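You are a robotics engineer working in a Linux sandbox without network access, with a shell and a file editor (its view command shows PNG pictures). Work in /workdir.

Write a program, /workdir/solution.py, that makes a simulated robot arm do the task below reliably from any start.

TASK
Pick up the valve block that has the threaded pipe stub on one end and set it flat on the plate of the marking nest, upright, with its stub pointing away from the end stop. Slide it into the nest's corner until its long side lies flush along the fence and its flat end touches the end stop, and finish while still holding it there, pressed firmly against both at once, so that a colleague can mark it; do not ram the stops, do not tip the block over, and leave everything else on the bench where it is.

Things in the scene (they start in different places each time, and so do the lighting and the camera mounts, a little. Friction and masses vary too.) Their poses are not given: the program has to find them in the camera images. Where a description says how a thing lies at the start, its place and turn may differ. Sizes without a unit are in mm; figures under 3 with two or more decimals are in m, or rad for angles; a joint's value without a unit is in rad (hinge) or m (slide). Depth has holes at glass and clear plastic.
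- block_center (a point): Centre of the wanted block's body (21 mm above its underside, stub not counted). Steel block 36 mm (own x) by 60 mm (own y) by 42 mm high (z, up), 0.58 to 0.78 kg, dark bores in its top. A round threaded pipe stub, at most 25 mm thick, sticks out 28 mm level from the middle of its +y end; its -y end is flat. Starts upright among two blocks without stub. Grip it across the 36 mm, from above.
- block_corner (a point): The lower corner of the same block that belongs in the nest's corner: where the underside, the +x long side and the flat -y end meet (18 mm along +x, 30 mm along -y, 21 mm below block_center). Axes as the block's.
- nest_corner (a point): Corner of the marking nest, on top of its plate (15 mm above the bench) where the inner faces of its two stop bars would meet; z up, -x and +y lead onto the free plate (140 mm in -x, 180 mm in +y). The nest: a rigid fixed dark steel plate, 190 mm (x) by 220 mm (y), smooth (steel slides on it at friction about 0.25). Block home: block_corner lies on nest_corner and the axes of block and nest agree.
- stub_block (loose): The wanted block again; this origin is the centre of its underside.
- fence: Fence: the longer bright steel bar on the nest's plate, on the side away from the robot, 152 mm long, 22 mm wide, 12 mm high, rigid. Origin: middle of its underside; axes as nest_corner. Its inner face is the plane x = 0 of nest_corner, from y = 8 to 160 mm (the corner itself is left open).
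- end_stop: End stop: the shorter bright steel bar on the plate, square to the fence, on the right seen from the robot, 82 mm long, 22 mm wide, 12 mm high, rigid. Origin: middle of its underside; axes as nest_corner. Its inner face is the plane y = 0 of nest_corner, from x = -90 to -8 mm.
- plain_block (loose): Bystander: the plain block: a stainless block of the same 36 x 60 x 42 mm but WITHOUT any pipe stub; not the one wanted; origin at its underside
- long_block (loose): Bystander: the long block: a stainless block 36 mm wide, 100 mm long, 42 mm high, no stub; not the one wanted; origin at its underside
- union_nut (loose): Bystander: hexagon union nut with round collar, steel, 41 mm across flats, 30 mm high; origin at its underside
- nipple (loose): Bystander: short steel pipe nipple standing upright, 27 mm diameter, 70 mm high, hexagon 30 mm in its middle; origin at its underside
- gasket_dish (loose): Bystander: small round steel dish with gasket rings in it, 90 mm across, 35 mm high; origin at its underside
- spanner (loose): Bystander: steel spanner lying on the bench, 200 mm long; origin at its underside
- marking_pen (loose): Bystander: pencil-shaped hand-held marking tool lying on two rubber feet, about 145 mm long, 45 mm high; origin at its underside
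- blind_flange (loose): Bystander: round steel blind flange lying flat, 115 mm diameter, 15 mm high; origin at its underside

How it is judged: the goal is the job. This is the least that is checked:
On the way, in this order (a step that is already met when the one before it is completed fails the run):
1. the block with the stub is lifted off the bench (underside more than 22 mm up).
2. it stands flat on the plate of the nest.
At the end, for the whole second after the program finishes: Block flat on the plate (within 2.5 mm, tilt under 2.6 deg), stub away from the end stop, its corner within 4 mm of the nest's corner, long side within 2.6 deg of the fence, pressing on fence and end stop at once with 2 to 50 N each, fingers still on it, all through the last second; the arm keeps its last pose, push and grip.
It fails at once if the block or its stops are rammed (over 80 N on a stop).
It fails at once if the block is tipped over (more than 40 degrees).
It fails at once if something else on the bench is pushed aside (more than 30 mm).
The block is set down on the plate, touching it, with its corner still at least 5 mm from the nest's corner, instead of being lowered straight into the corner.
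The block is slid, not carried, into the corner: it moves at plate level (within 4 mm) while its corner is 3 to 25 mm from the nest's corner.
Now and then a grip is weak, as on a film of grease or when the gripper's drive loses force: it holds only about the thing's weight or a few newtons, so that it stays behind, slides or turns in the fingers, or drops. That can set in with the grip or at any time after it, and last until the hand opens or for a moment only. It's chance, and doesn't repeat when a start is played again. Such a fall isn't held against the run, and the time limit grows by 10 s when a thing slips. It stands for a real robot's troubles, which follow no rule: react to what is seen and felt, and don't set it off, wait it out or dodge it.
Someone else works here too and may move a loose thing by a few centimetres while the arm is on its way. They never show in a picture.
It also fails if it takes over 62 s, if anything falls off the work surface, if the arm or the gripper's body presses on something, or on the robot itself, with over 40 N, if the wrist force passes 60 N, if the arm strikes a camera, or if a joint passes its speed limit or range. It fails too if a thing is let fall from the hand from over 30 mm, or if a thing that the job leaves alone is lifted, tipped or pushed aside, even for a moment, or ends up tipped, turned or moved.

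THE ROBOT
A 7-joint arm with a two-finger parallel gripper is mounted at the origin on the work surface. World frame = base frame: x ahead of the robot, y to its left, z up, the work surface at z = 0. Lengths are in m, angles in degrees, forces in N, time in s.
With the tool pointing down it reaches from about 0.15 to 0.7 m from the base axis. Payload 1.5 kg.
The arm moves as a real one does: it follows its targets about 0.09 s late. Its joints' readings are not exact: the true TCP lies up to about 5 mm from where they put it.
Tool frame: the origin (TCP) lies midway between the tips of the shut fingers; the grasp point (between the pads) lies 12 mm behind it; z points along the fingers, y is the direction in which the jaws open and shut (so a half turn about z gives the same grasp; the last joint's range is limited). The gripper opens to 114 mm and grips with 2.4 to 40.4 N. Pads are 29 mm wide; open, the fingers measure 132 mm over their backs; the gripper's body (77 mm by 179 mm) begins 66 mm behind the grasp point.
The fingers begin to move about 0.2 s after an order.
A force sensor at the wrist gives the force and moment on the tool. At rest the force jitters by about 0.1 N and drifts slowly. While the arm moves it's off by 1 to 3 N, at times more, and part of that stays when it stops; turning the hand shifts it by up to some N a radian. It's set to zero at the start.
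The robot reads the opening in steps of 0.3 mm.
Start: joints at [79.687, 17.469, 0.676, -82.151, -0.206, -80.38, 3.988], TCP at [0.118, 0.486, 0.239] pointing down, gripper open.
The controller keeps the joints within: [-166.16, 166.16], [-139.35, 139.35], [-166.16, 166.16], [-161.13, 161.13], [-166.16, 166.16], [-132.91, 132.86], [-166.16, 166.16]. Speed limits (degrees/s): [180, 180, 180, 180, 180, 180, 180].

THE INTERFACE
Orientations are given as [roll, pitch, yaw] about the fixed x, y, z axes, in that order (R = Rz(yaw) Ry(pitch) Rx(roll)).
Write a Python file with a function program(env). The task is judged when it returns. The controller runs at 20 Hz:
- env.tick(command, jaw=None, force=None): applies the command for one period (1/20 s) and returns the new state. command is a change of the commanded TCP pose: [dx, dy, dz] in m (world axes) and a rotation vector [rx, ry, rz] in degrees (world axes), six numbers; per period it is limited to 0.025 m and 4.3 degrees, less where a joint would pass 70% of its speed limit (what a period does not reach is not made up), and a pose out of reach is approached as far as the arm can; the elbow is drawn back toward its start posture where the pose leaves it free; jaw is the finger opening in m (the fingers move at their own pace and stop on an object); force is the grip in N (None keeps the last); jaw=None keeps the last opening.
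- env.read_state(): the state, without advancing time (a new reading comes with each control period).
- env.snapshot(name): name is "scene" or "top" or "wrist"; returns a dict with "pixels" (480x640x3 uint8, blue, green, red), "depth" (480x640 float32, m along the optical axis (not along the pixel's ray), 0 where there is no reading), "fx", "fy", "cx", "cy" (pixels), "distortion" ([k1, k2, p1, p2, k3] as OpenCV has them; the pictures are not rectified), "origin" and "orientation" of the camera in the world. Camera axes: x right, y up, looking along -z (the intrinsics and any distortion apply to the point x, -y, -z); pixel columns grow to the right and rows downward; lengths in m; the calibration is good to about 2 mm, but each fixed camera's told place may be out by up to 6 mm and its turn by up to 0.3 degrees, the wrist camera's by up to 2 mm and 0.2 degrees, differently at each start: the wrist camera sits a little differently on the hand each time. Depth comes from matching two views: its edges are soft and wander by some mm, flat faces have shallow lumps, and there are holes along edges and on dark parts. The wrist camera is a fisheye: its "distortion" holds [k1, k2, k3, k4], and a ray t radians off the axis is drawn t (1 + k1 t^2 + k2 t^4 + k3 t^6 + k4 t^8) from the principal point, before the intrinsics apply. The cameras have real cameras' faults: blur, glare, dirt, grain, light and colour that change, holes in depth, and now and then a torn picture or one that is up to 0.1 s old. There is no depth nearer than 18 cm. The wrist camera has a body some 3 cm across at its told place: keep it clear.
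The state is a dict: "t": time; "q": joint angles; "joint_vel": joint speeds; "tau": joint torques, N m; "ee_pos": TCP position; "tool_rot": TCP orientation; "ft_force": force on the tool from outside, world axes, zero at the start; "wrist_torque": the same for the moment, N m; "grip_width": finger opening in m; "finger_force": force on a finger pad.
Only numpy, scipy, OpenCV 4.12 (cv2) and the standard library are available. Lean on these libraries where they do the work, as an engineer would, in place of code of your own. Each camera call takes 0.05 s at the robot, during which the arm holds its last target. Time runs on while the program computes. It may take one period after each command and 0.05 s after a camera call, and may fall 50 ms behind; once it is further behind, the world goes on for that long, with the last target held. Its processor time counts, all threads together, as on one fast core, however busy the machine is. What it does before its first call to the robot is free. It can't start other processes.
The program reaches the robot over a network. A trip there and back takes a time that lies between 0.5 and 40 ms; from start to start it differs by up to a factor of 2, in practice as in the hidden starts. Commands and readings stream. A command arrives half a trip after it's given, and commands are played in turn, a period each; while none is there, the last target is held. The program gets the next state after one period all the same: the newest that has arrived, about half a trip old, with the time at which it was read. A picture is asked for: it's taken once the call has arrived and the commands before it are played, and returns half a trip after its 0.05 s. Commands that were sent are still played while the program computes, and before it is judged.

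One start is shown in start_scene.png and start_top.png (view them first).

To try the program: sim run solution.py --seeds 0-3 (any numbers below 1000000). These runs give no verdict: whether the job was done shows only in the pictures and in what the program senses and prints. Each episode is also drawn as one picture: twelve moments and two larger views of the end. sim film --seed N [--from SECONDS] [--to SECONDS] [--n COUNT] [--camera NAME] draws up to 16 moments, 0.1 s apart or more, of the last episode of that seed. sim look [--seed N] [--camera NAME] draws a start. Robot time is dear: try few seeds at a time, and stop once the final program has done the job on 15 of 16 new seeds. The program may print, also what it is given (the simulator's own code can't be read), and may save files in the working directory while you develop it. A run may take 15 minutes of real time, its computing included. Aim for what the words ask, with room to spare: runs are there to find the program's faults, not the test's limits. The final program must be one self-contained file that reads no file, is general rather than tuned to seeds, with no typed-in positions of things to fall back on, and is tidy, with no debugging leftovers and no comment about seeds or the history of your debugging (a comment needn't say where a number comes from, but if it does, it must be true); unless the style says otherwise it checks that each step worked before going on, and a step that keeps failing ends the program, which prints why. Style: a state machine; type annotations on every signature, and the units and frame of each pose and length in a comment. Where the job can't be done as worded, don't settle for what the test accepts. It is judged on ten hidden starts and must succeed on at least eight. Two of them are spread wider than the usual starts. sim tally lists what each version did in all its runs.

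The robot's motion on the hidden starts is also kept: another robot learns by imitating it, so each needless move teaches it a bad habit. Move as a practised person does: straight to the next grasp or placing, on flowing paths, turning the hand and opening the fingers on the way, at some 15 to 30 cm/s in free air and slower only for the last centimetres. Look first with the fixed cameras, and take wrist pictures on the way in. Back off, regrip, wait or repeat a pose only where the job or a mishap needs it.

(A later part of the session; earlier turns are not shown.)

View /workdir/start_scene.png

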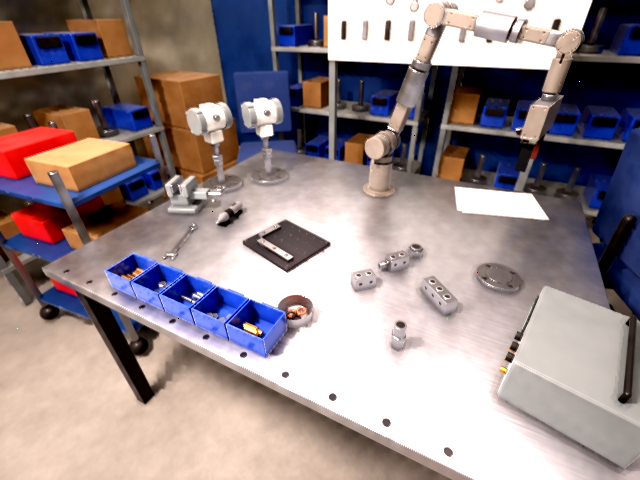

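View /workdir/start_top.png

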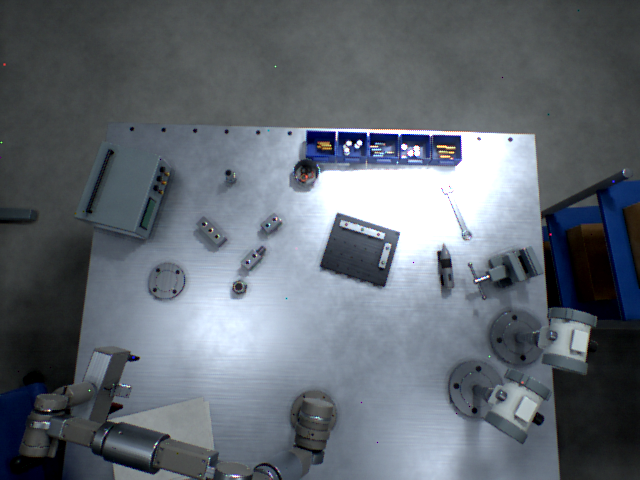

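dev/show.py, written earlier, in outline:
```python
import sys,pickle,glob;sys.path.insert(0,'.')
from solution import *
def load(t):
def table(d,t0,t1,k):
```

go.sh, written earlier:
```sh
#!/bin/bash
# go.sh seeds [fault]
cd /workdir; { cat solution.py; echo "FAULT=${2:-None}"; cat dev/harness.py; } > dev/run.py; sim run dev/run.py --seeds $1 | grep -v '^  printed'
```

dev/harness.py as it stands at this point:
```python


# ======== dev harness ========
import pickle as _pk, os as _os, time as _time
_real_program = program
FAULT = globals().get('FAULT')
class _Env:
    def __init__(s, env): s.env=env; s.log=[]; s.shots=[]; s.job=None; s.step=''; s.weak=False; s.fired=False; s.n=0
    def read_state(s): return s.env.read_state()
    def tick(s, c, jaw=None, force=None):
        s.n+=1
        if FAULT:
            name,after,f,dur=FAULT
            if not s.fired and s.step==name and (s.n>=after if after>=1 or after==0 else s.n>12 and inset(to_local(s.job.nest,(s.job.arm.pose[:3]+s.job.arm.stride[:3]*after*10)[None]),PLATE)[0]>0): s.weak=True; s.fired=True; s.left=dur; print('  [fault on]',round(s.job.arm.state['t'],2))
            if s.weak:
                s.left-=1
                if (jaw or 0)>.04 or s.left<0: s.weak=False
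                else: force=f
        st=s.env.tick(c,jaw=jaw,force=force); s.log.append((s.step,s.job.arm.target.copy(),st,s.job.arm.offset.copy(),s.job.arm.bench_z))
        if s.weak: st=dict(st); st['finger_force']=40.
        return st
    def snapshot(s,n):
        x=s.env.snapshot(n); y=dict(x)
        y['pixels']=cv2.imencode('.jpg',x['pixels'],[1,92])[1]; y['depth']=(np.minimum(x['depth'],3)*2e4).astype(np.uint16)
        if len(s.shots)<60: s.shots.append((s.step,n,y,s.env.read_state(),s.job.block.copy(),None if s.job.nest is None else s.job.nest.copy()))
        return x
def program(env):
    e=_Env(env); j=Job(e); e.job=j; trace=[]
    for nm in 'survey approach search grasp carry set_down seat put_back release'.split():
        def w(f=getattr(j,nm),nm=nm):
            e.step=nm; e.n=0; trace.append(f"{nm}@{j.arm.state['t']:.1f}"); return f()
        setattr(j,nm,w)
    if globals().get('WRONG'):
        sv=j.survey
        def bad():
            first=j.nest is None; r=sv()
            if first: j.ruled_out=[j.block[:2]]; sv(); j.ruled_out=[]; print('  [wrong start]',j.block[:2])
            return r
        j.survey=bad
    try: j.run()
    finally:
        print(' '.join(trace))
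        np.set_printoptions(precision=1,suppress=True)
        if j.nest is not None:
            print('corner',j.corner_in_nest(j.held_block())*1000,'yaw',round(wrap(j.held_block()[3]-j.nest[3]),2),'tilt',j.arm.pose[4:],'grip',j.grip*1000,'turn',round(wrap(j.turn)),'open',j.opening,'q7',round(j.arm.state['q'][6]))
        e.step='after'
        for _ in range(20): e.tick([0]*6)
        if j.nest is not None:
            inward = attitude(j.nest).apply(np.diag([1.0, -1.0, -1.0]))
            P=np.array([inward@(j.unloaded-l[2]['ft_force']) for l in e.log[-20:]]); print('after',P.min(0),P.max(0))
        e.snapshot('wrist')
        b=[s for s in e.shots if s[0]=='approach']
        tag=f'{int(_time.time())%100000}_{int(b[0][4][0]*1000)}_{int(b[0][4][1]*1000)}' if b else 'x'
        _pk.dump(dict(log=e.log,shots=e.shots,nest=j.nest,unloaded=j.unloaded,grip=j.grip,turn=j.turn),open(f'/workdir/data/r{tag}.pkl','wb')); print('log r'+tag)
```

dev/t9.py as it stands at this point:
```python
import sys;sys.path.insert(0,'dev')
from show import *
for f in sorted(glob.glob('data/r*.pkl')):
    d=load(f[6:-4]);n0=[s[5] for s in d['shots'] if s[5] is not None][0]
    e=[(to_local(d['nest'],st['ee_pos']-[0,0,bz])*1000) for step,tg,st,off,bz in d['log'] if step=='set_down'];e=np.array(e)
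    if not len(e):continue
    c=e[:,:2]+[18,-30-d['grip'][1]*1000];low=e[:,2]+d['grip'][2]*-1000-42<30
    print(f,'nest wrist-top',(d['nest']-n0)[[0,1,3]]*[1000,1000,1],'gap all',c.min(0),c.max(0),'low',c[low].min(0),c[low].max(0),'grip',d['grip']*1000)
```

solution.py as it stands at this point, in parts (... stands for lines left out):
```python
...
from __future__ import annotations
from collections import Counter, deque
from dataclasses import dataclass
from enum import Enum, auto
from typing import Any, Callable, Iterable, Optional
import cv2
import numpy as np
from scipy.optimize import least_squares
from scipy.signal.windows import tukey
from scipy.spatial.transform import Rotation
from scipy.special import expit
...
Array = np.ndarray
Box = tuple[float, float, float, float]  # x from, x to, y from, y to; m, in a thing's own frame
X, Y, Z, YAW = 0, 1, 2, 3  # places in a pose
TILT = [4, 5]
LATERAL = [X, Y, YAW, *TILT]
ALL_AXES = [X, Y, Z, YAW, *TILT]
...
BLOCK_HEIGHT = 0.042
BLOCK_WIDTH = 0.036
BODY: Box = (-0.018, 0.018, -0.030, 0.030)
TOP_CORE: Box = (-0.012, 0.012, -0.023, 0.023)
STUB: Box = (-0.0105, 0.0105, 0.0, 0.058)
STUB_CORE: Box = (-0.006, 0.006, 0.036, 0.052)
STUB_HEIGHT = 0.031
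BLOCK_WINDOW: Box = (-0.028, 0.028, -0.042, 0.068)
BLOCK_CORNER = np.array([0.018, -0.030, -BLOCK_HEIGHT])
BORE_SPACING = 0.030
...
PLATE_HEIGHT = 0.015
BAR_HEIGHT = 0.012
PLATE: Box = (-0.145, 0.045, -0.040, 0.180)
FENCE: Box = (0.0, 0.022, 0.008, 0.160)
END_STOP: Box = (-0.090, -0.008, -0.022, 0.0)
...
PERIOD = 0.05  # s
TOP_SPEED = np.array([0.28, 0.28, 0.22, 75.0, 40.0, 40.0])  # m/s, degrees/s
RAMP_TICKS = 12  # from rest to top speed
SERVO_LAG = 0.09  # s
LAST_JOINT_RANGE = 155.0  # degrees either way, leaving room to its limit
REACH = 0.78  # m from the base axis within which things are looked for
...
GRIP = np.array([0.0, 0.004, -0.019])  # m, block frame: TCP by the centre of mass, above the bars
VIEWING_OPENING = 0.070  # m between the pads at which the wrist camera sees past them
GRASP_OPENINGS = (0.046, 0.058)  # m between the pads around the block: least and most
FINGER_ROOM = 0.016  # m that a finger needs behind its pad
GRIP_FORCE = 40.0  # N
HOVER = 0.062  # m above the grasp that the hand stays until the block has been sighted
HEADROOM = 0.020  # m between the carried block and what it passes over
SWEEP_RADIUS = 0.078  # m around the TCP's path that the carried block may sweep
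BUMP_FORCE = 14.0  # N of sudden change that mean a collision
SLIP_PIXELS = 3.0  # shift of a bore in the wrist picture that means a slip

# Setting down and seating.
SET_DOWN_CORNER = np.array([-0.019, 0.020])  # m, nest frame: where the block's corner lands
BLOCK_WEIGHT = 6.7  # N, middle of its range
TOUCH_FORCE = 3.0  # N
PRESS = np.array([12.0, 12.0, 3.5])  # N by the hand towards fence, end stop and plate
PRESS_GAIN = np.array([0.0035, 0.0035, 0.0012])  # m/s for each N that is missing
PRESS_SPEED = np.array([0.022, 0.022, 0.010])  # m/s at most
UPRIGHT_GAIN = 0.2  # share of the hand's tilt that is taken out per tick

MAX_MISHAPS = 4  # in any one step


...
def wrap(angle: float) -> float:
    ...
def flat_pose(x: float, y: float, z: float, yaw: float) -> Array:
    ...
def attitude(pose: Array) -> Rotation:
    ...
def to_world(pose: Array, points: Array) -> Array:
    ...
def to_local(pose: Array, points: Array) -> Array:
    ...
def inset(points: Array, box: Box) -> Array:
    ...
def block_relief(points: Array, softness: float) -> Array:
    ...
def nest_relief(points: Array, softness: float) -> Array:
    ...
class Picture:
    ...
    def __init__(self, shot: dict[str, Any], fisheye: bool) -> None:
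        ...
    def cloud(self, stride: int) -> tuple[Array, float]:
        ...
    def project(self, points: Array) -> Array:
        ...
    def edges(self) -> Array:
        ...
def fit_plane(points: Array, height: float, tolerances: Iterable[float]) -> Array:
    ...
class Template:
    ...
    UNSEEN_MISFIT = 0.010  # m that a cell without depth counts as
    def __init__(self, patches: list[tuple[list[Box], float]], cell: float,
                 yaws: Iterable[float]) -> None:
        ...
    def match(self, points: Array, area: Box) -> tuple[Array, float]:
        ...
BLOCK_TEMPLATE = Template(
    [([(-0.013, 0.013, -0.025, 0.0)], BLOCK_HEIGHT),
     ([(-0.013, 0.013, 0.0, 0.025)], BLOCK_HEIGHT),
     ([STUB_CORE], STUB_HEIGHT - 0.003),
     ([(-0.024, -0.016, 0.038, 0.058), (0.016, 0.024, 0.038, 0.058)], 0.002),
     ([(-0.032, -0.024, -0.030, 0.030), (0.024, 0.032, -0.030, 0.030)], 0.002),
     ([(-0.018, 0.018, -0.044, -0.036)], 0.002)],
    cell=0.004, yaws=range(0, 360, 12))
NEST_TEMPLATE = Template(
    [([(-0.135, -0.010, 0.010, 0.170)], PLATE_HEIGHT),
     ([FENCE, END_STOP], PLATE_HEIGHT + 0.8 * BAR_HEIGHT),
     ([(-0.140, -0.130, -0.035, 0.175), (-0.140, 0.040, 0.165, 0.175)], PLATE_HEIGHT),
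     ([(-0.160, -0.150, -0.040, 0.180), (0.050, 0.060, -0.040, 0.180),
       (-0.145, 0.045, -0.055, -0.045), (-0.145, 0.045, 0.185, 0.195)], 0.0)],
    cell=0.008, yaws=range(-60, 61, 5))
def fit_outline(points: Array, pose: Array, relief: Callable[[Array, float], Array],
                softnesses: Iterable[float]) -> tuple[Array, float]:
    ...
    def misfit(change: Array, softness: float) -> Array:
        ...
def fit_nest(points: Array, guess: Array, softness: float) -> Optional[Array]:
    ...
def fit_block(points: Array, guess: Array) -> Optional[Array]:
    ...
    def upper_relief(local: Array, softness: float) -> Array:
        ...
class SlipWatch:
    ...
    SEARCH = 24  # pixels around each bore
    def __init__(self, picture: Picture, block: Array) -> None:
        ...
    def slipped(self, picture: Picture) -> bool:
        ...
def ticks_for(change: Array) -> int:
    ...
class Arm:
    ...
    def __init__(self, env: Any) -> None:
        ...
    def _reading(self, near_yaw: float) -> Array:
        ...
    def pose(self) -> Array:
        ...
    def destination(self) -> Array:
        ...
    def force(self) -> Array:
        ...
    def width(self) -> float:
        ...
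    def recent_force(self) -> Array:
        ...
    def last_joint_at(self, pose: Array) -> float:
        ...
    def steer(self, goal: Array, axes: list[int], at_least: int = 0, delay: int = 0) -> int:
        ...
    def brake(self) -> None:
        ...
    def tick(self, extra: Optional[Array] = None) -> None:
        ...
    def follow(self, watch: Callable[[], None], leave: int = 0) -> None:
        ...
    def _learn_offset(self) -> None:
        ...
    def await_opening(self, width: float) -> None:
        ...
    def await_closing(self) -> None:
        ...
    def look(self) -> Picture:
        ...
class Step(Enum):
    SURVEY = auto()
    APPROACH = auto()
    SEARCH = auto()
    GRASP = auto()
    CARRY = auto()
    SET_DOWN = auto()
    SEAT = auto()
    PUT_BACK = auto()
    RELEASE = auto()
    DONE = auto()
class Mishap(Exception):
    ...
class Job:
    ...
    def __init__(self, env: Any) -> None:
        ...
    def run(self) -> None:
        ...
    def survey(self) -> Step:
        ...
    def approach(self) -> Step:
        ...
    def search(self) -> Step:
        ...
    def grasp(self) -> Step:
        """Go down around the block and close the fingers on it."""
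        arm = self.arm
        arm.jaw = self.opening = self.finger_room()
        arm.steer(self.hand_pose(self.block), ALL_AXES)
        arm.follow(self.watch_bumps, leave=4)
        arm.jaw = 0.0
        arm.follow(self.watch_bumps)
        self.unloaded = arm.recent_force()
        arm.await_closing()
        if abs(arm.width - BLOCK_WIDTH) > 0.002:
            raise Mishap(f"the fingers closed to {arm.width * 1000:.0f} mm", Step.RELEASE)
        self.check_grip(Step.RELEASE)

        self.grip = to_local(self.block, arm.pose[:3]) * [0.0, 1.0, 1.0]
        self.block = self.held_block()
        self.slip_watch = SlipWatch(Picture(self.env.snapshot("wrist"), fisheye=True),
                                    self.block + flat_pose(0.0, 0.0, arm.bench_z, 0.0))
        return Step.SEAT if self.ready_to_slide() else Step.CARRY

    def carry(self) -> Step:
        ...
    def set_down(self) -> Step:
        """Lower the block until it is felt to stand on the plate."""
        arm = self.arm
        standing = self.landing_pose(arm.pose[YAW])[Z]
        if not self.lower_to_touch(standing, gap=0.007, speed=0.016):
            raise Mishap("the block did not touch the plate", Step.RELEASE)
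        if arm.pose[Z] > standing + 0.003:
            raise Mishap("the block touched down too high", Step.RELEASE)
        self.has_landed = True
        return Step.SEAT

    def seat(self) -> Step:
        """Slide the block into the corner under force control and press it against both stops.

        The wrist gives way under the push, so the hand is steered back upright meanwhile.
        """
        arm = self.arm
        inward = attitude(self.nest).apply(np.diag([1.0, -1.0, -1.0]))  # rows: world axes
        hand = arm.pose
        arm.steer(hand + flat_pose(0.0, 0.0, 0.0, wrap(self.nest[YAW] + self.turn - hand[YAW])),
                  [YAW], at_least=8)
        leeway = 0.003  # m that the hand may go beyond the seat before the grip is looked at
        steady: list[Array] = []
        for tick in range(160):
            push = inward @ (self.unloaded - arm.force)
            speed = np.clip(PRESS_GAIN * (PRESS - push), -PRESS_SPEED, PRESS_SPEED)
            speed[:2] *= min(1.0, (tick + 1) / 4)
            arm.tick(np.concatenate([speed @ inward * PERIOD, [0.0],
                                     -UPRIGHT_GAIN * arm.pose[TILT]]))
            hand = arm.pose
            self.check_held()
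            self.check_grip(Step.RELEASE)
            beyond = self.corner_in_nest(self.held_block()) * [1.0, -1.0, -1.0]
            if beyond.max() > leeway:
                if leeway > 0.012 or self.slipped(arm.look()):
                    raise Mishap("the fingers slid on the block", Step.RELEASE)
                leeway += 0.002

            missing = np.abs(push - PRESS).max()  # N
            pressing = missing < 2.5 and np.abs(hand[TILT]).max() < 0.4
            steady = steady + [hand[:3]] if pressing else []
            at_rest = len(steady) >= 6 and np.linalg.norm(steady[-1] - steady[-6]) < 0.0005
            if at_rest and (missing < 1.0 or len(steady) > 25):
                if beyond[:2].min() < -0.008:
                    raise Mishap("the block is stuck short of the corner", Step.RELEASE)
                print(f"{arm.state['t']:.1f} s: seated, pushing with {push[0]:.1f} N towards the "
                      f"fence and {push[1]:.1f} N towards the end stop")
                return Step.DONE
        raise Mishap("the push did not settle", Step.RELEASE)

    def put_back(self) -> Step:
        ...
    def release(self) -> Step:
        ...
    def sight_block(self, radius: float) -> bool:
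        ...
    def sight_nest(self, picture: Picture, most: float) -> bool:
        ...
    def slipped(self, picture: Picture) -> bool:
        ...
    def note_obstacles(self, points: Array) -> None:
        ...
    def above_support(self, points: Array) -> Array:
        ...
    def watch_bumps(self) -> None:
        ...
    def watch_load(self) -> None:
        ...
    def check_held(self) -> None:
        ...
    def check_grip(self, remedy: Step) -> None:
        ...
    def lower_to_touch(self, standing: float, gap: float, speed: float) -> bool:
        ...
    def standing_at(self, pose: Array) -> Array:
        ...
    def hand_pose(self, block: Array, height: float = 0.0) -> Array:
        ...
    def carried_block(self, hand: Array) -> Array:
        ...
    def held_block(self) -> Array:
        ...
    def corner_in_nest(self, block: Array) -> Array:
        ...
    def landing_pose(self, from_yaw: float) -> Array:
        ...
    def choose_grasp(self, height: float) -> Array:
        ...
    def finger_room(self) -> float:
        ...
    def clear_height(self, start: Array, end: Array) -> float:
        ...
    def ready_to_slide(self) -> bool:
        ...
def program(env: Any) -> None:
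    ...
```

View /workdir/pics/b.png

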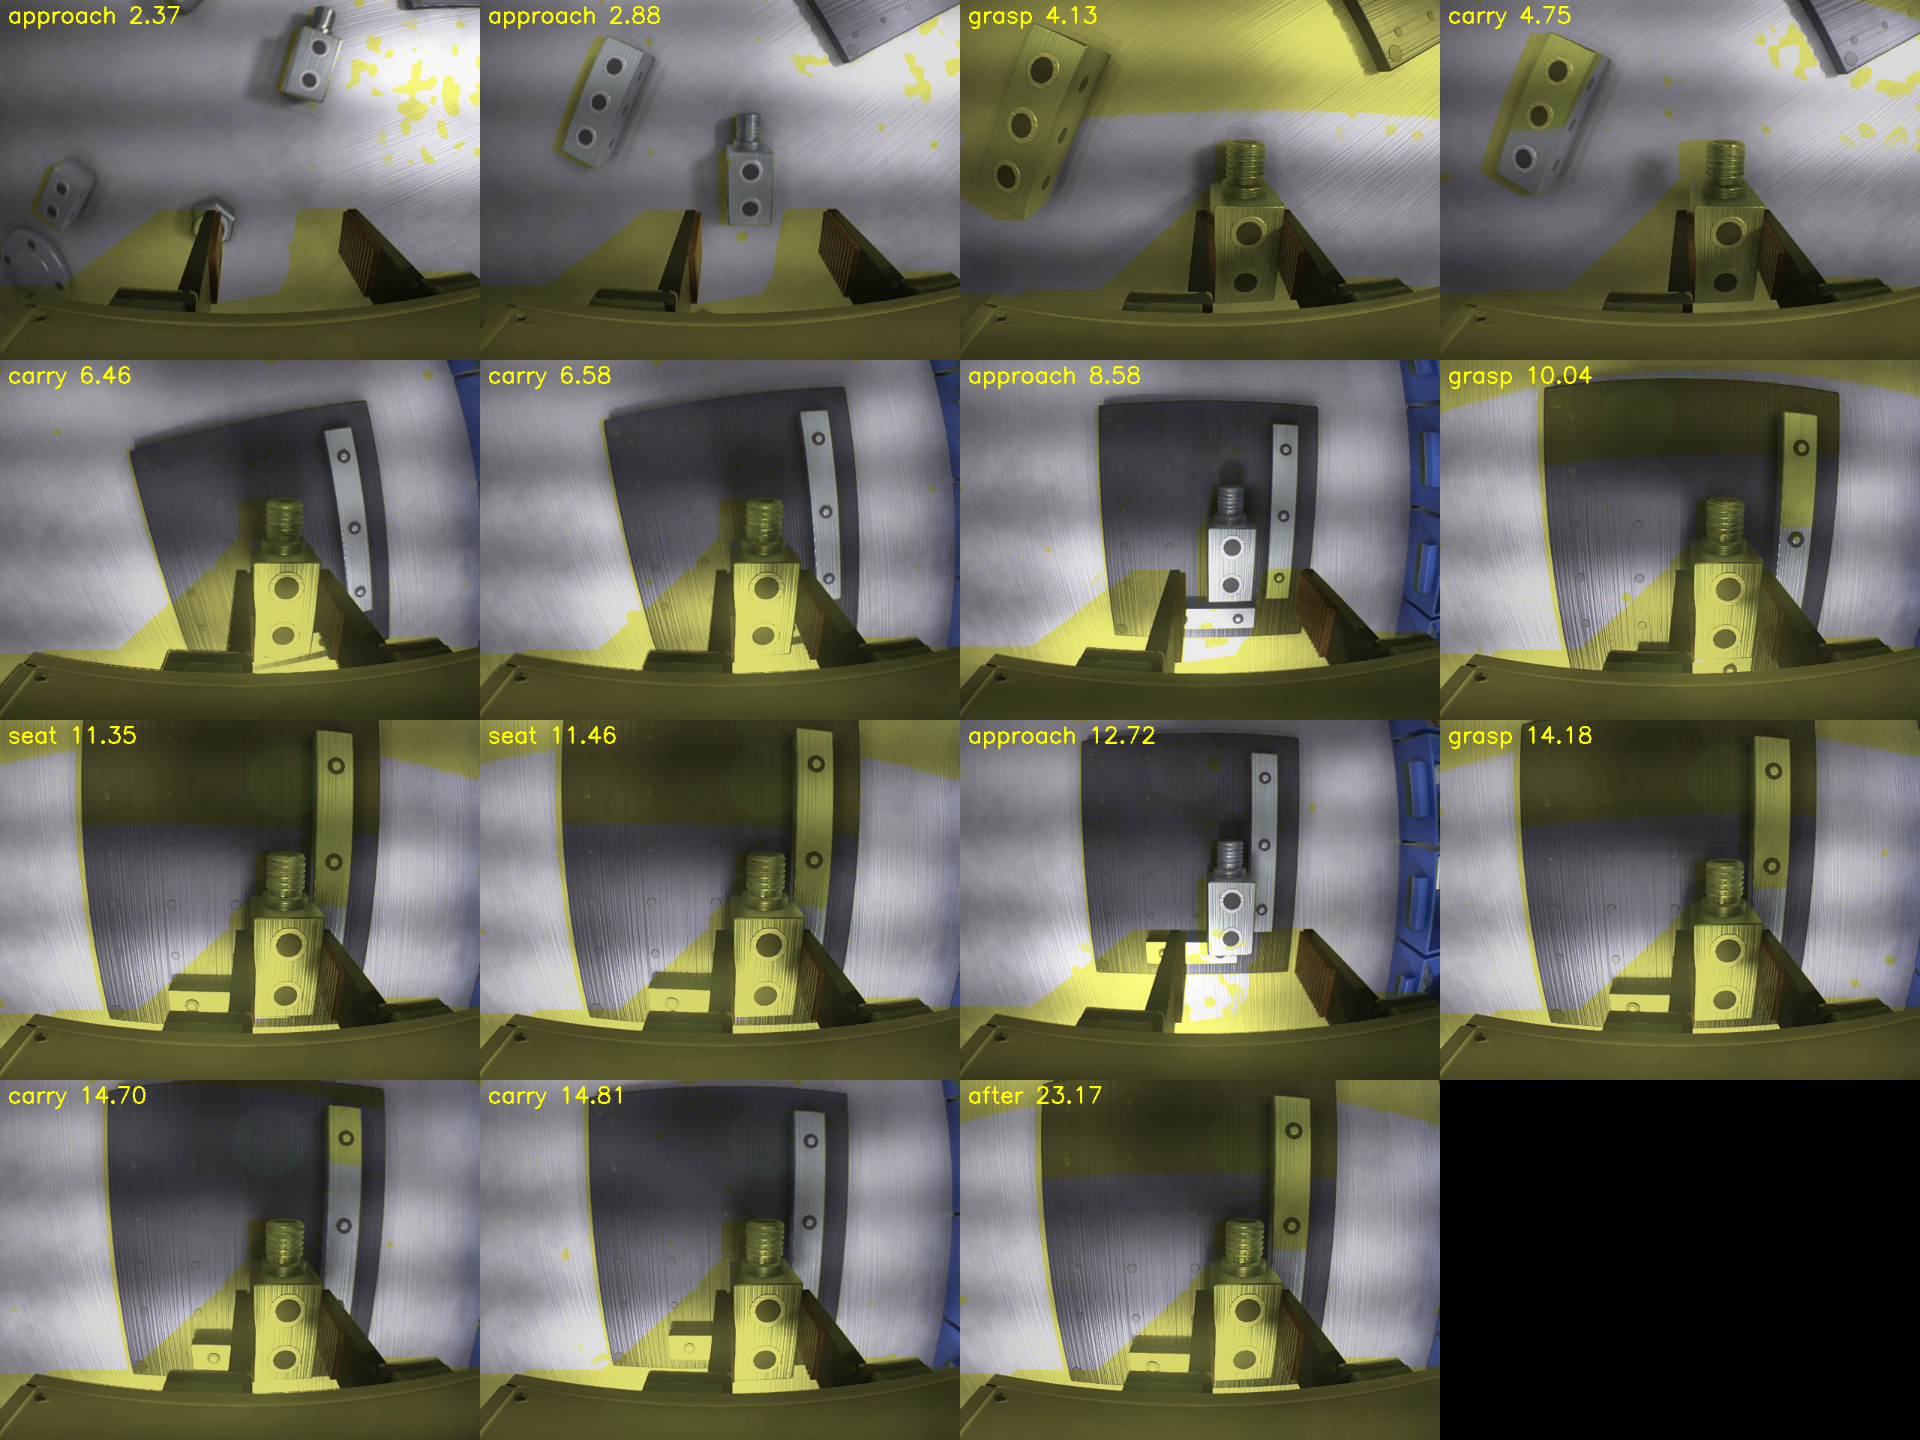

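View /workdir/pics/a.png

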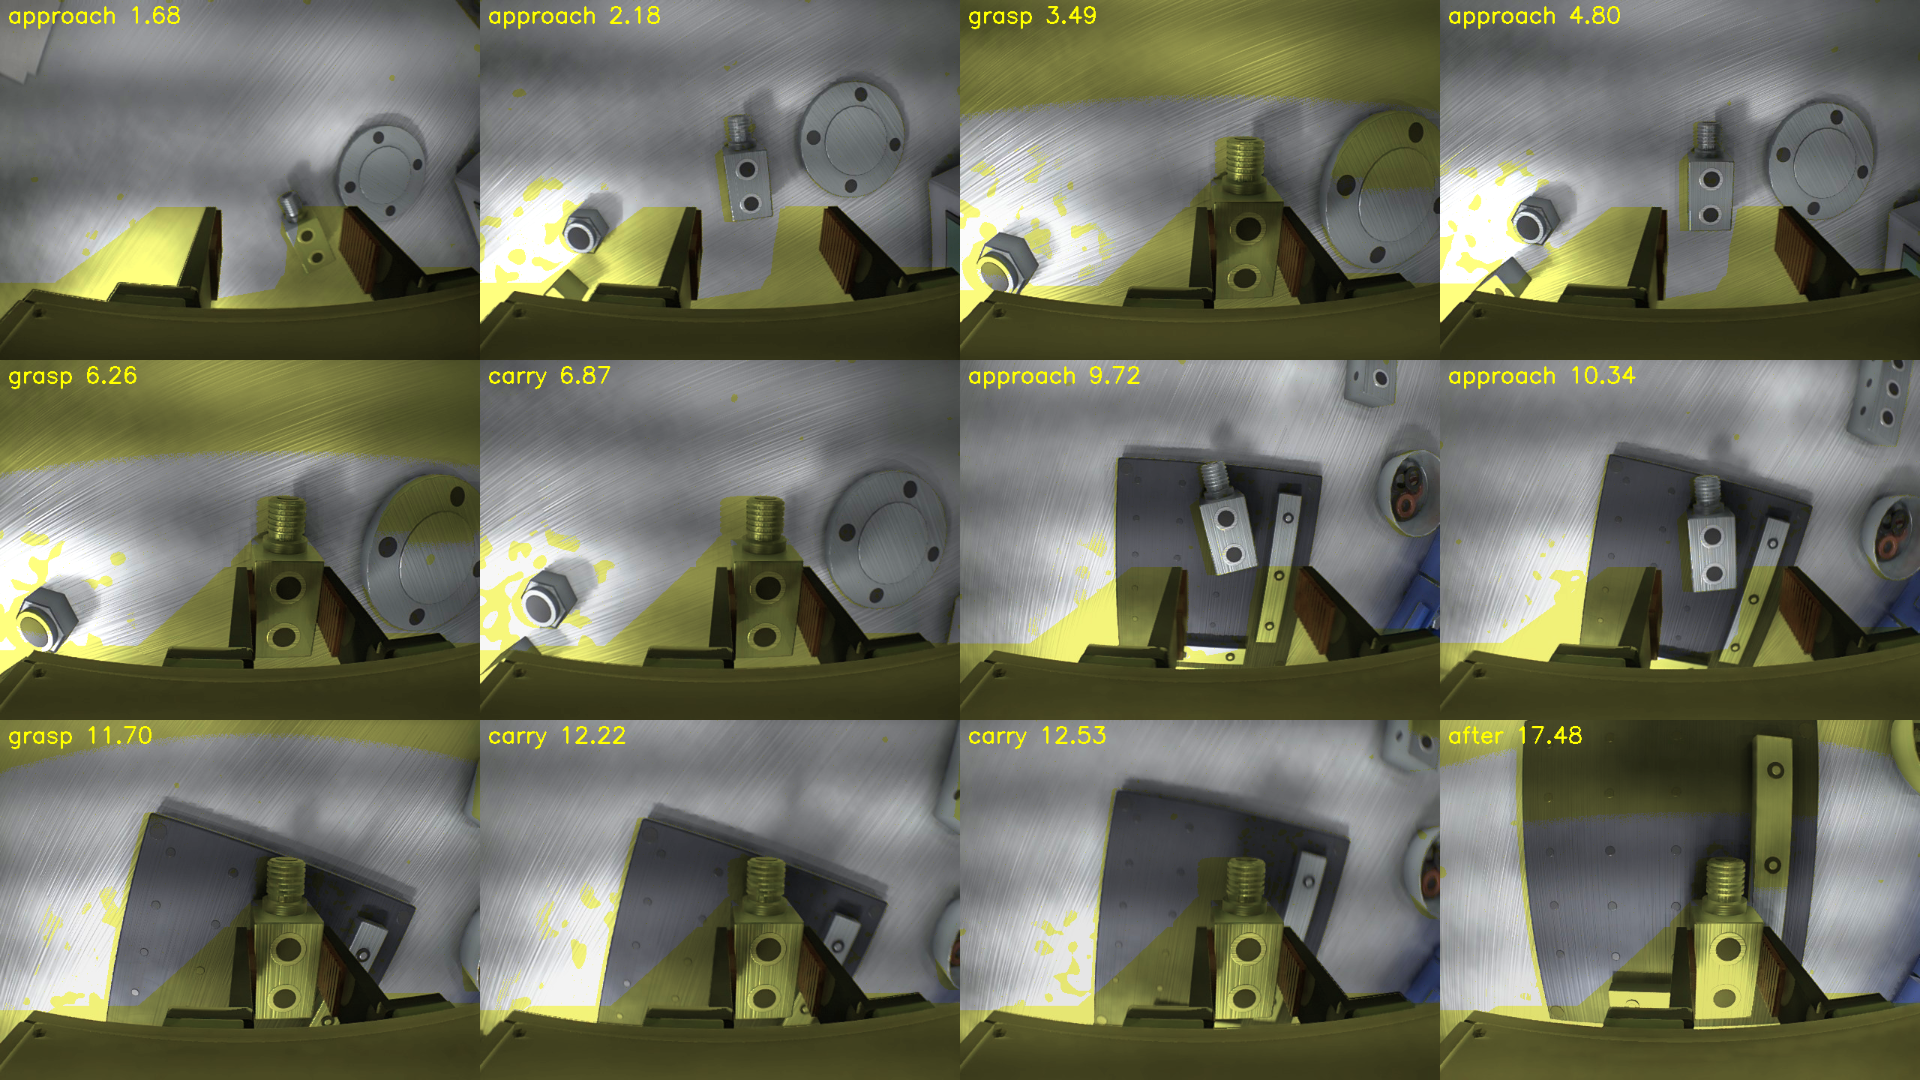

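```bash
cd /workdir; python3 - <<'E'
s=open('solution.py').read()
def rep(a,b,n=1):
    global s
    assert s.count(a)==n,(s.count(a),a)
    s=s.replace(a,b)
def between(a,b,new):
    global s
    i=s.index(a);j=s.index(b,i);s=s[:i]+new+s[j:]
rep("""        self.has_landed = True
        return Step.SEAT""","        return Step.SEAT")
rep("""        inward = attitude(self.nest)""","""        self.has_landed = True
        inward = attitude(self.nest)""")
rep("""PRESS_GAIN =""","""PRESS_TOLERANCE = np.array([2.0, 2.0, 4.0])  # N
PRESS_GAIN =""")
rep("""        steady: list[Array] = []
""","""        steady: list[Array] = []  # m, world frame: the TCP at each tick of a good push
""")
between("            missing = np.abs","                if beyond[:2]","""            if (np.abs(push - PRESS) > PRESS_TOLERANCE).any() or np.abs(hand[TILT]).max() > 0.4:
                continue
            steady.append(hand[:3])
            if len(steady) >= 10 and np.linalg.norm(steady[-1] - steady[-10]) < 0.0007:
""")
open('solution.py','w').write(s)
E
dev/go.sh 12 "('carry',0.26,2.4,999)"
```

```text
seed 12: ran (16.26 s, 0.18 s of it while the program computed)
  peaks (forces smoothed over 0.04 s; joint_speed as a share of its limit): {'wrist_N': 22.31, 'joint_speed': 0.53}
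      [fault on] 5.84
    6.0 s, CARRY: the block is out of the fingers
    13.9 s: seated, pushing with 10.9 N towards the fence and 11.1 N towards the end stop
    survey@0.0 approach@0.0 grasp@2.2 carry@3.4 release@6.0 approach@6.2 grasp@7.5 carry@8.7 set_down@9.8 seat@10.8
    corner [ 0.8  0.5 -0.1] yaw -0.06 tilt [0.1 0.2] grip [  0.    5.3 -19.5] turn 90 open 0.058 q7 -119
    after [11.  11.1  1.8] [11.7 11.7  3.1]
    log r16681_422_391
seed 12 drawn, picture: /workdir/pics/film_32_12.png
1 run
```

```bash
cd /workdir; python3 dev/show.py 16681 6.8 11 3 | cut -c1-125
```

View /workdir/pics/a.png

```text
6.90 approa v  1 [-39.8 138.3 129.2] [114.9  -0.0  -0.1] F [0.3 0.0 0.1] off [ 2.5 -1.7  2.8] 69.3 0
7.05 approa v  2 [-39.2 137.3 129.6] [114.5  -0.0  -0.2] F [ 0.7 -0.4 -0.6] off [ 2.5 -1.6  2.8] 70.0 0
7.20 approa v  5 [-38.6 138.3 126.9] [111.5  -0.2  -0.6] F [-1.2 -0.9  1.6] off [ 2.6 -1.4  2.8] 70.0 0
7.35 approa v  9 [-38.1 150.2 120.3] [106.7  -0.0  -0.4] F [ 0.7 -1.2  0.5] off [ 2.8 -1.5  2.7] 70.0 0
7.56 grasp  v  2 [-37.3 158.6 115.7] [103.3  -0.1  -0.4] F [ 0.3 -1.1 -0.1] off [ 2.8 -1.3  2.7] 70.0 0
7.71 grasp  v  3 [-38.6 159.1 112.5] [102.4  -0.1  -0.4] F [ 0.2 -0.6  0.8] off [ 2.8 -1.3  2.6] 68.3 0
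7.86 grasp  v 12 [-38.2 159.3 100.3] [102.4  -0.1  -0.6] F [ 0.2 -0.4  1.1] off [ 2.9 -1.4  2.7] 58.7 0
8.01 grasp  v 16 [-38.5 159.8  76.7] [102.4  -0.1  -0.5] F [ 0.2 -0.7 -0.7] off [ 2.9 -1.4  2.8] 58.0 0
8.16 grasp  v 13 [-38.9 159.9  54.5] [102.4  -0.1  -0.4] F [-0.7  0.2 -0.9] off [ 2.9 -1.4  2.8] 58.0 0
8.31 grasp  v  6 [-39.1 160.0  41.2] [102.5  -0.1  -0.3] F [ 0.1 -0.6 -0.3] off [ 3.0 -1.4  2.9] 58.0 0
8.46 grasp  v  1 [-39.0 159.7  38.0] [102.5  -0.1  -0.3] F [ 0.1 -0.2  0.1] off [ 3.0 -1.4  2.9] 51.8 0
8.61 grasp  v  1 [-38.7 159.6  37.6] [102.5  -0.1  -0.3] F [ 1.3 -0.2  0.4] off [ 3.0 -1.4  2.9] 35.7 33
8.82 carry  v  0 [-38.7 159.6  37.5] [102.5  -0.1  -0.2] F [-0.3  0.5  4.6] off [ 3.0 -1.4  2.9] 35.7 40
8.97 carry  v  0 [-38.7 159.6  37.5] [102.5  -0.1  -0.2] F [-0.3  0.0  2.0] off [ 3.1 -1.4  2.9] 35.7 40
9.12 carry  v 12 [-45.8 162.7  42.2] [102.6   0.1   1.0] F [-0.4 -1.0 -8.4] off [ 3.1 -1.3  2.9] 35.7 40
9.33 carry  v 17 [-37.6 151.3  70.4] [102.9  -0.2  -0.5] F [ 1.4 -2.1 -4.7] off [ 2.9 -1.0  2.9] 35.7 40
9.48 carry  v 13 [-41.3 142.9  79.7] [103.7   0.3   0.3] F [ 0.2  3.0 -6.3] off [ 2.9 -1.0  3.0] 35.7 40
9.63 carry  v 23 [-37.3 109.8  87.9] [105.7  -0.1  -0.8] F [ 1.5 -0.8 -4.9] off [ 2.9 -1.0  3.0] 35.7 40
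9.84 set_do v 13 [-44.3  71.6  88.3] [107.1  -0.7  -0.1] F [-1.4 -2.3 -4.6] off [ 2.9 -1.1  3.1] 35.7 40
9.99 set_do v 12 [-36.1  62.4  83.4] [108.5   0.0  -0.5] F [ 0.7 -1.1 -5.1] off [ 2.9 -1.1  3.1] 35.7 40
10.14 set_do v 10 [-36.8  56.6  72.3] [109.0   0.1   0.0] F [-0.7  0.3 -5.8] off [ 2.9 -1.1  3.1] 35.7 40
10.29 set_do v 12 [-32.9  54.5  55.8] [108.8  -0.0  -0.6] F [ 2.2 -1.7 -7.8] off [ 2.9 -1.1  3.1] 35.7 40
10.44 set_do v  7 [-36.4  59.3  42.9] [109.1   0.1   0.3] F [-0.9  0.5 -6.9] off [ 2.9 -1.1  3.1] 35.7 40
10.59 set_do v  2 [-33.6  58.0  39.6] [109.2  -0.0  -0.2] F [ 0.4 -0.4 -6.2] off [ 2.9 -1.1  3.1] 35.7 40
10.74 set_do v  2 [-35.2  56.5  37.6] [109.1  -0.0  -0.2] F [-0.9 -0.3 -2.0] off [ 2.9 -1.1  3.1] 35.7 40
10.89 seat   v  0 [-35.4  56.1  37.5] [109.3  -0.1  -0.1] F [-0.2  0.2  3.0] off [ 2.9 -1.1  3.1] 35.7 40
```

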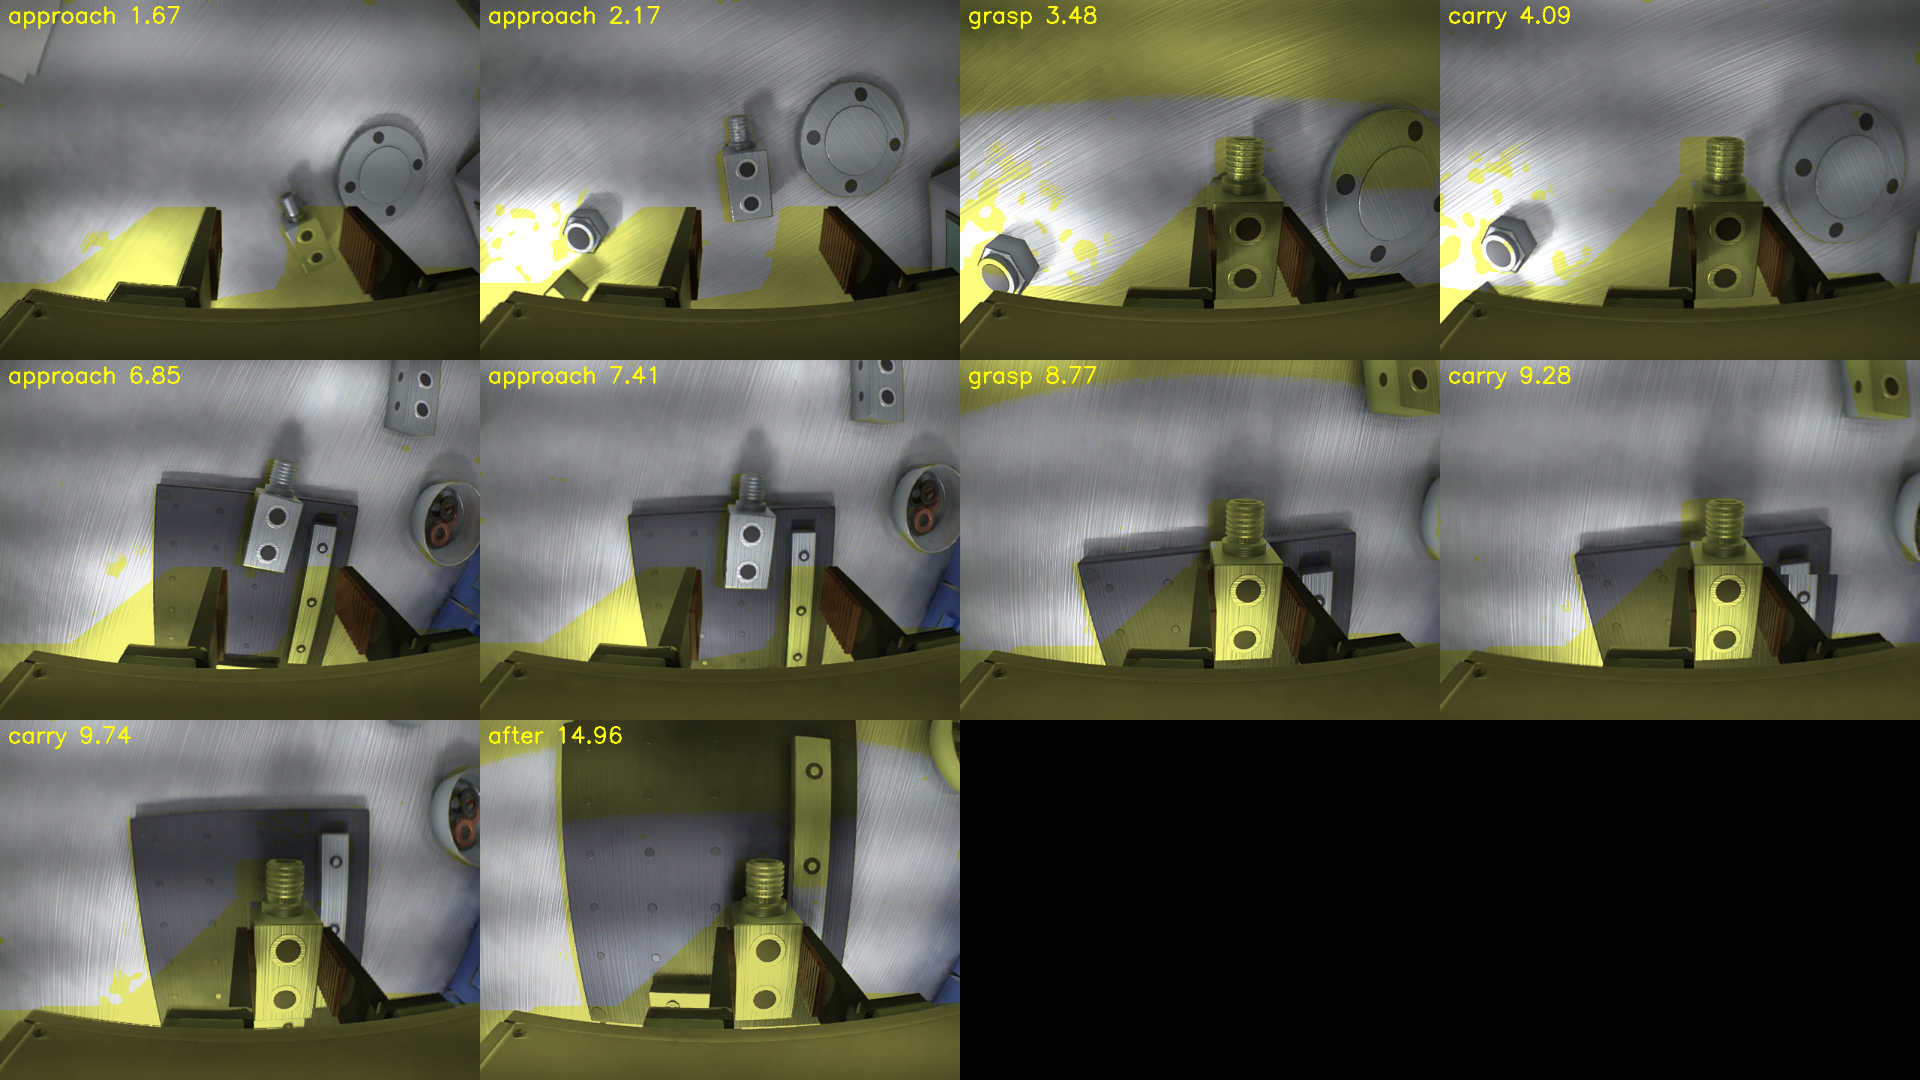

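```bash
cd /workdir; python3 - <<'E'
h=open('dev/harness.py').read()
h=h.replace("    if globals().get('WRONG'):","""    if isinstance(globals().get('WRONG'),tuple):
        keep=SET_DOWN_CORNER.copy(); SET_DOWN_CORNER[:]=WRONG; sd=j.set_down
        def edge():
            r=sd()
            if (SET_DOWN_CORNER!=keep).any(): SET_DOWN_CORNER[:]=keep; print('  [let go on an edge]'); return Step.RELEASE
            return r
        j.set_down=edge
    if globals().get('WRONG')==2:
        gr=j.grasp; once=[]
        def off():
            if not once: once.append(1); j.block[:3]=to_world(j.block,np.array([.022,0,0])); j.obstacles=j.obstacles[:0]; j.arm.steer(j.choose_grasp(HOVER),LATERAL); print('  [aimed off]')
            return gr()
        j.grasp=off
    if globals().get('WRONG')==1:""")
open('dev/harness.py','w').write(h)
E
dev/go.sh 0 None "(-0.06,0.160)"; dev/go.sh 3 None "(-0.134,0.06)"; dev/go.sh 5 None 2
cat > dev/t10.py <<'E'
import sys;sys.path.insert(0,'dev')
from show import *
import solution as S
class Env:
    def __init__(s,d):s.t=[x[2] for x in d['shots'] if x[1]=='top'][:4];s.i=0;s.st=d['log'][0][2]
    def read_state(s):return s.st
    def snapshot(s,n):s.i+=1;return s.t[s.i%4]
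M=[];om=BLOCK_TEMPLATE.match
def m(p,a):
    r=om(p,a);M.append(r[1]*1000);return r
BLOCK_TEMPLATE.match=m
F=[];of=S.fit_outline
def f(*a):
    r=of(*a);F.append(r[1]*1000);return r
S.fit_outline=f
seen=set()
for fn in sorted(glob.glob('data/r*.pkl')):
    if len(sys.argv)>1 and int(fn[6:11])<int(sys.argv[1]):continue
    d=load(fn[6:-4]);M.clear();F.clear();j=Job(Env(d));j.survey();j.ruled_out=[j.block[:2]]
    try:j.survey()
    except Mishap:pass
    out=f'{fn[6:-4]:16s} top {np.array(M)} nestfit {F[0]:.1f} | wrist'
    for step,n,s,st,b,nest in d['shots']:
        if n=='wrist' and step=='approach':
            M.clear();F.clear();j.block=b;j.nest=nest;j.arm.look=lambda:Picture(s,True);ok=j.sight_block(.1);out+=f' {"+" if ok else "-"}{M[0]:.1f}/{F[0] if F else 0:.1f}'
    out+=' | ncc'
    for step,n,s,st,b,nest in d['shots']:
        if step=='grasp': sw=SlipWatch(Picture(s,True),b+flat_pose(0,0,d['log'][-1][4],0))
        if step in('carry',):
            e=Picture(s,True).edges()
            for c,pa in sw.patches:
                l,tp=c-24;lk=cv2.matchTemplate(e[tp:tp+pa.shape[0]+48,l:l+pa.shape[1]+48],pa,cv2.TM_CCOEFF_NORMED);_,bb,_,pl=cv2.minMaxLoc(lk);out+=f' {bb:.2f}@{np.hypot(pl[0]-24,pl[1]-24):.0f}'
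    print(out)
E
python3 dev/t10.py
```

```text
seed 0: ran (18.04 s, 0.19 s of it while the program computed)
  peaks (forces smoothed over 0.04 s; joint_speed as a share of its limit): {'wrist_N': 20.79, 'joint_speed': 0.38}
    The wrist camera does not confirm the nest; going by the top camera and by feel
      [let go on an edge]
    15.7 s: seated, pushing with 10.9 N towards the fence and 11.8 N towards the end stop
    survey@0.0 approach@0.0 grasp@3.4 carry@4.5 set_down@6.5 release@7.5 approach@8.2 grasp@9.6 carry@10.8 set_down@12.2 seat@13.2
    corner [-0.1  1.1 -0.1] yaw 0.11 tilt [0.1 0. ] grip [ -0.    4.8 -19.4] turn 90 open 0.058 q7 -94
    after [10.5 11.   6.2] [11.2 12.2  6.6]
    log r16758_662_139
seed 0 drawn, picture: /workdir/pics/film_33_0.png
1 run
seed 3: ran (26.19 s, 0.25 s of it while the program computed)
  peaks (forces smoothed over 0.04 s; joint_speed as a share of its limit): {'wrist_N': 11.09, 'joint_speed': 0.36}; upsets: ['stub_block was moved 25 mm at 1.9 s']
    4.8 s, CARRY: the block is out of the fingers
      [let go on an edge]
    13.4 s, GRASP: the fingers closed to 42 mm
    16.0 s, GRASP: the fingers closed to 42 mm
    18.6 s, GRASP: the fingers closed to 42 mm
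    21.2 s, GRASP: the fingers closed to 42 mm
    23.8 s, GRASP: the fingers closed to 42 mm
    Giving up, GRASP keeps failing: the fingers closed to 42 mm
    survey@0.0 approach@0.0 grasp@3.1 carry@4.2 release@4.8 approach@5.0 grasp@5.7 carry@7.1 set_down@9.4 release@10.4 approach@11.2 grasp@12.2 release@13.4 approach@14.2 grasp@14.6 release@16.0 approach@16.8 grasp@17.2 release@18.6 approach@19.4 grasp@19.9 release@21.2 approach@22.1 grasp@22.5
    corner [-176.8   60.9  -20. ] yaw 0.14 tilt [-0.1 -0.2] grip [  0.   4. -19.] turn 90 open 0.058 q7 -95
    after [-1.5 -0.3  1.3] [0.4 0.2 5.4]
    log r16823_606_251
seed 3 drawn, picture: /workdir/pics/film_34_3.png
1 run
seed 5: ran (14.47 s, 0.25 s of it while the program computed)
  peaks (forces smoothed over 0.04 s; joint_speed as a share of its limit): {'wrist_N': 34.91, 'joint_speed': 0.28}
      [aimed off]
    3.5 s, GRASP: the hand hit something
    12.1 s: seated, pushing with 11.5 N towards the fence and 11.3 N towards the end stop
    survey@0.0 approach@0.0 grasp@2.9 release@3.5 approach@4.3 grasp@5.1 carry@6.4 set_down@8.8 seat@9.8
    corner [-2.1 -1.  -0.2] yaw 0.3 tilt [0.1 0.1] grip [ -0.    2.8 -19.6] turn -90 open 0.058 q7 85
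    after [11.5 11.2  4.8] [11.8 11.4  5. ]
    log r16859_550_243
seed 5 drawn, picture: /workdir/pics/film_35_5.png
1 run
15580_606_251    top [4.7 8.3] nestfit 2.3 | wrist +5.6/1.4 +3.1/1.3 | ncc 0.99@0 0.98@0 0.86@0 0.72@0
15580_662_139    top [4.4 8.0] nestfit 2.5 | wrist +4.9/1.7 +3.8/1.3 | ncc 0.99@0 0.99@0 0.83@0 0.88@0
15795_502_211    top [4.0 7.0] nestfit 2.4 | wrist +2.2/1.0 +3.7/1.2 | ncc 0.99@0 0.98@0 0.83@1 0.83@1
15795_514_415    top [4.7 7.9] nestfit 2.4 | wrist +2.5/1.4 +3.1/1.2 | ncc 0.99@0 0.99@0 0.87@0 0.87@0
15796_550_243    top [4.6 7.6] nestfit 2.1 | wrist +3.5/1.8 +3.6/1.3 | ncc 0.96@0 0.98@0 0.76@0 0.75@1
15796_582_259    top [4.2 6.4] nestfit 2.2 | wrist -7.9/1.2 +3.5/1.4 | ncc 0.97@0 0.95@0 0.81@0 0.85@0
15926_598_167    top [4.2 8.0] nestfit 2.2 | wrist +2.7/1.2 +3.7/1.3 +3.4/1.2 | ncc 0.98@0 0.98@0 0.76@0 0.86@0
15964_542_343    top [4.1 7.9] nestfit 2.1 | wrist +6.0/1.1 +3.1/1.2 +4.0/1.2 | ncc 0.99@0 0.99@0 0.99@0 0.99@0 0.92@0 0.93@0
16011_538_167    top [3.6 7.4] nestfit 2.3 | wrist -7.8/0.0 +3.8/1.3 +3.7/1.3 +3.4/1.3 +2.9/1.4 | ncc 0.99@0 0.99@0 0.94@0 0.92@0
16048_506_323    top [3.7 8.0] nestfit 2.3 | wrist +3.4/1.9 +2.8/1.2 +3.1/1.2 +2.5/1.3 | ncc 0.99@0 0.99@0 0.97@0 0.99@0 0.81@0 0.79@1
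16233_422_391    top [4.3 8.6] nestfit 2.3 | wrist -7.4/0.0 +3.3/1.1 +2.0/1.0 +3.5/1.1 | ncc 0.99@0 0.99@0 0.99@0 0.99@0 0.93@0 0.97@0
16276_418_211    top [3.0 8.5] nestfit 2.3 | wrist +6.9/1.9 +4.6/1.4 +2.5/1.1 | ncc 0.98@0 0.99@0 0.91@1 0.88@0
16319_558_107    top [3.5 6.4] nestfit 2.6 | wrist -6.1/2.5 +2.7/1.5 +2.1/1.4 | ncc 0.95@1 0.96@0 0.75@0 0.78@0
16373_382_-428   top [4.8 8.8] nestfit 2.4 | wrist -8.2/0.0 -8.2/0.0 -7.2/2.1 +3.9/1.2 | ncc 0.98@0 0.99@0 0.83@0 0.83@0
16476_422_391    top [4.3 8.6] nestfit 2.3 | wrist -7.3/0.0 +3.4/1.1 +3.5/1.2 +2.9/1.1 +3.1/1.2 | ncc 0.99@1 0.96@1 0.99@0 0.99@0 0.98@0 0.95@0
16530_470_103    top [3.6 8.9] nestfit 2.2 | wrist +2.2/1.1 +3.7/1.2 +4.0/1.3 +3.3/1.3 | ncc 0.98@0 0.99@0 0.87@9 0.50@8 0.85@9 0.51@8 0.97@0 0.98@0 0.99@0 0.97@0
16588_510_359    top [3.9 7.9] nestfit 2.3 | wrist +3.9/1.9 +2.4/1.3 +3.2/1.5 +3.0/1.2 | ncc 0.87@8 0.89@9 0.86@8 0.89@9 0.99@0 0.98@0 0.79@0 0.86@1
16681_422_391    top [4.3 8.6] nestfit 2.3 | wrist -7.4/0.0 +3.4/1.1 +7.7/1.2 +8.1/1.3 | ncc 0.99@0 0.99@0 0.98@0 0.99@0 0.98@0 0.98@0
16758_662_139    top [4.4 8.0] nestfit 2.5 | wrist +5.2/1.5 +3.9/1.5 +6.9/1.0 +8.2/1.2 | ncc 0.99@0 0.99@0 0.83@0 0.86@0 0.83@0 0.85@0 0.98@0 0.99@0 0.95@0 0.89@0
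16823_606_251    top [4.7 8.3] nestfit 2.3 | wrist +6.4/1.2 +3.5/1.4 +4.5/1.2 +6.7/2.2 +5.7/2.8 +6.4/3.0 +6.0/2.9 +5.8/2.8 +6.1/2.8 | ncc 0.99@0 0.98@0 0.89@0 0.72@0
16859_550_243    top [4.6 7.6] nestfit 2.1 | wrist +3.7/1.7 +3.2/1.4 +4.0/1.4 +3.6/1.4 | ncc 0.96@0 0.99@0 0.76@0 0.78@1
```

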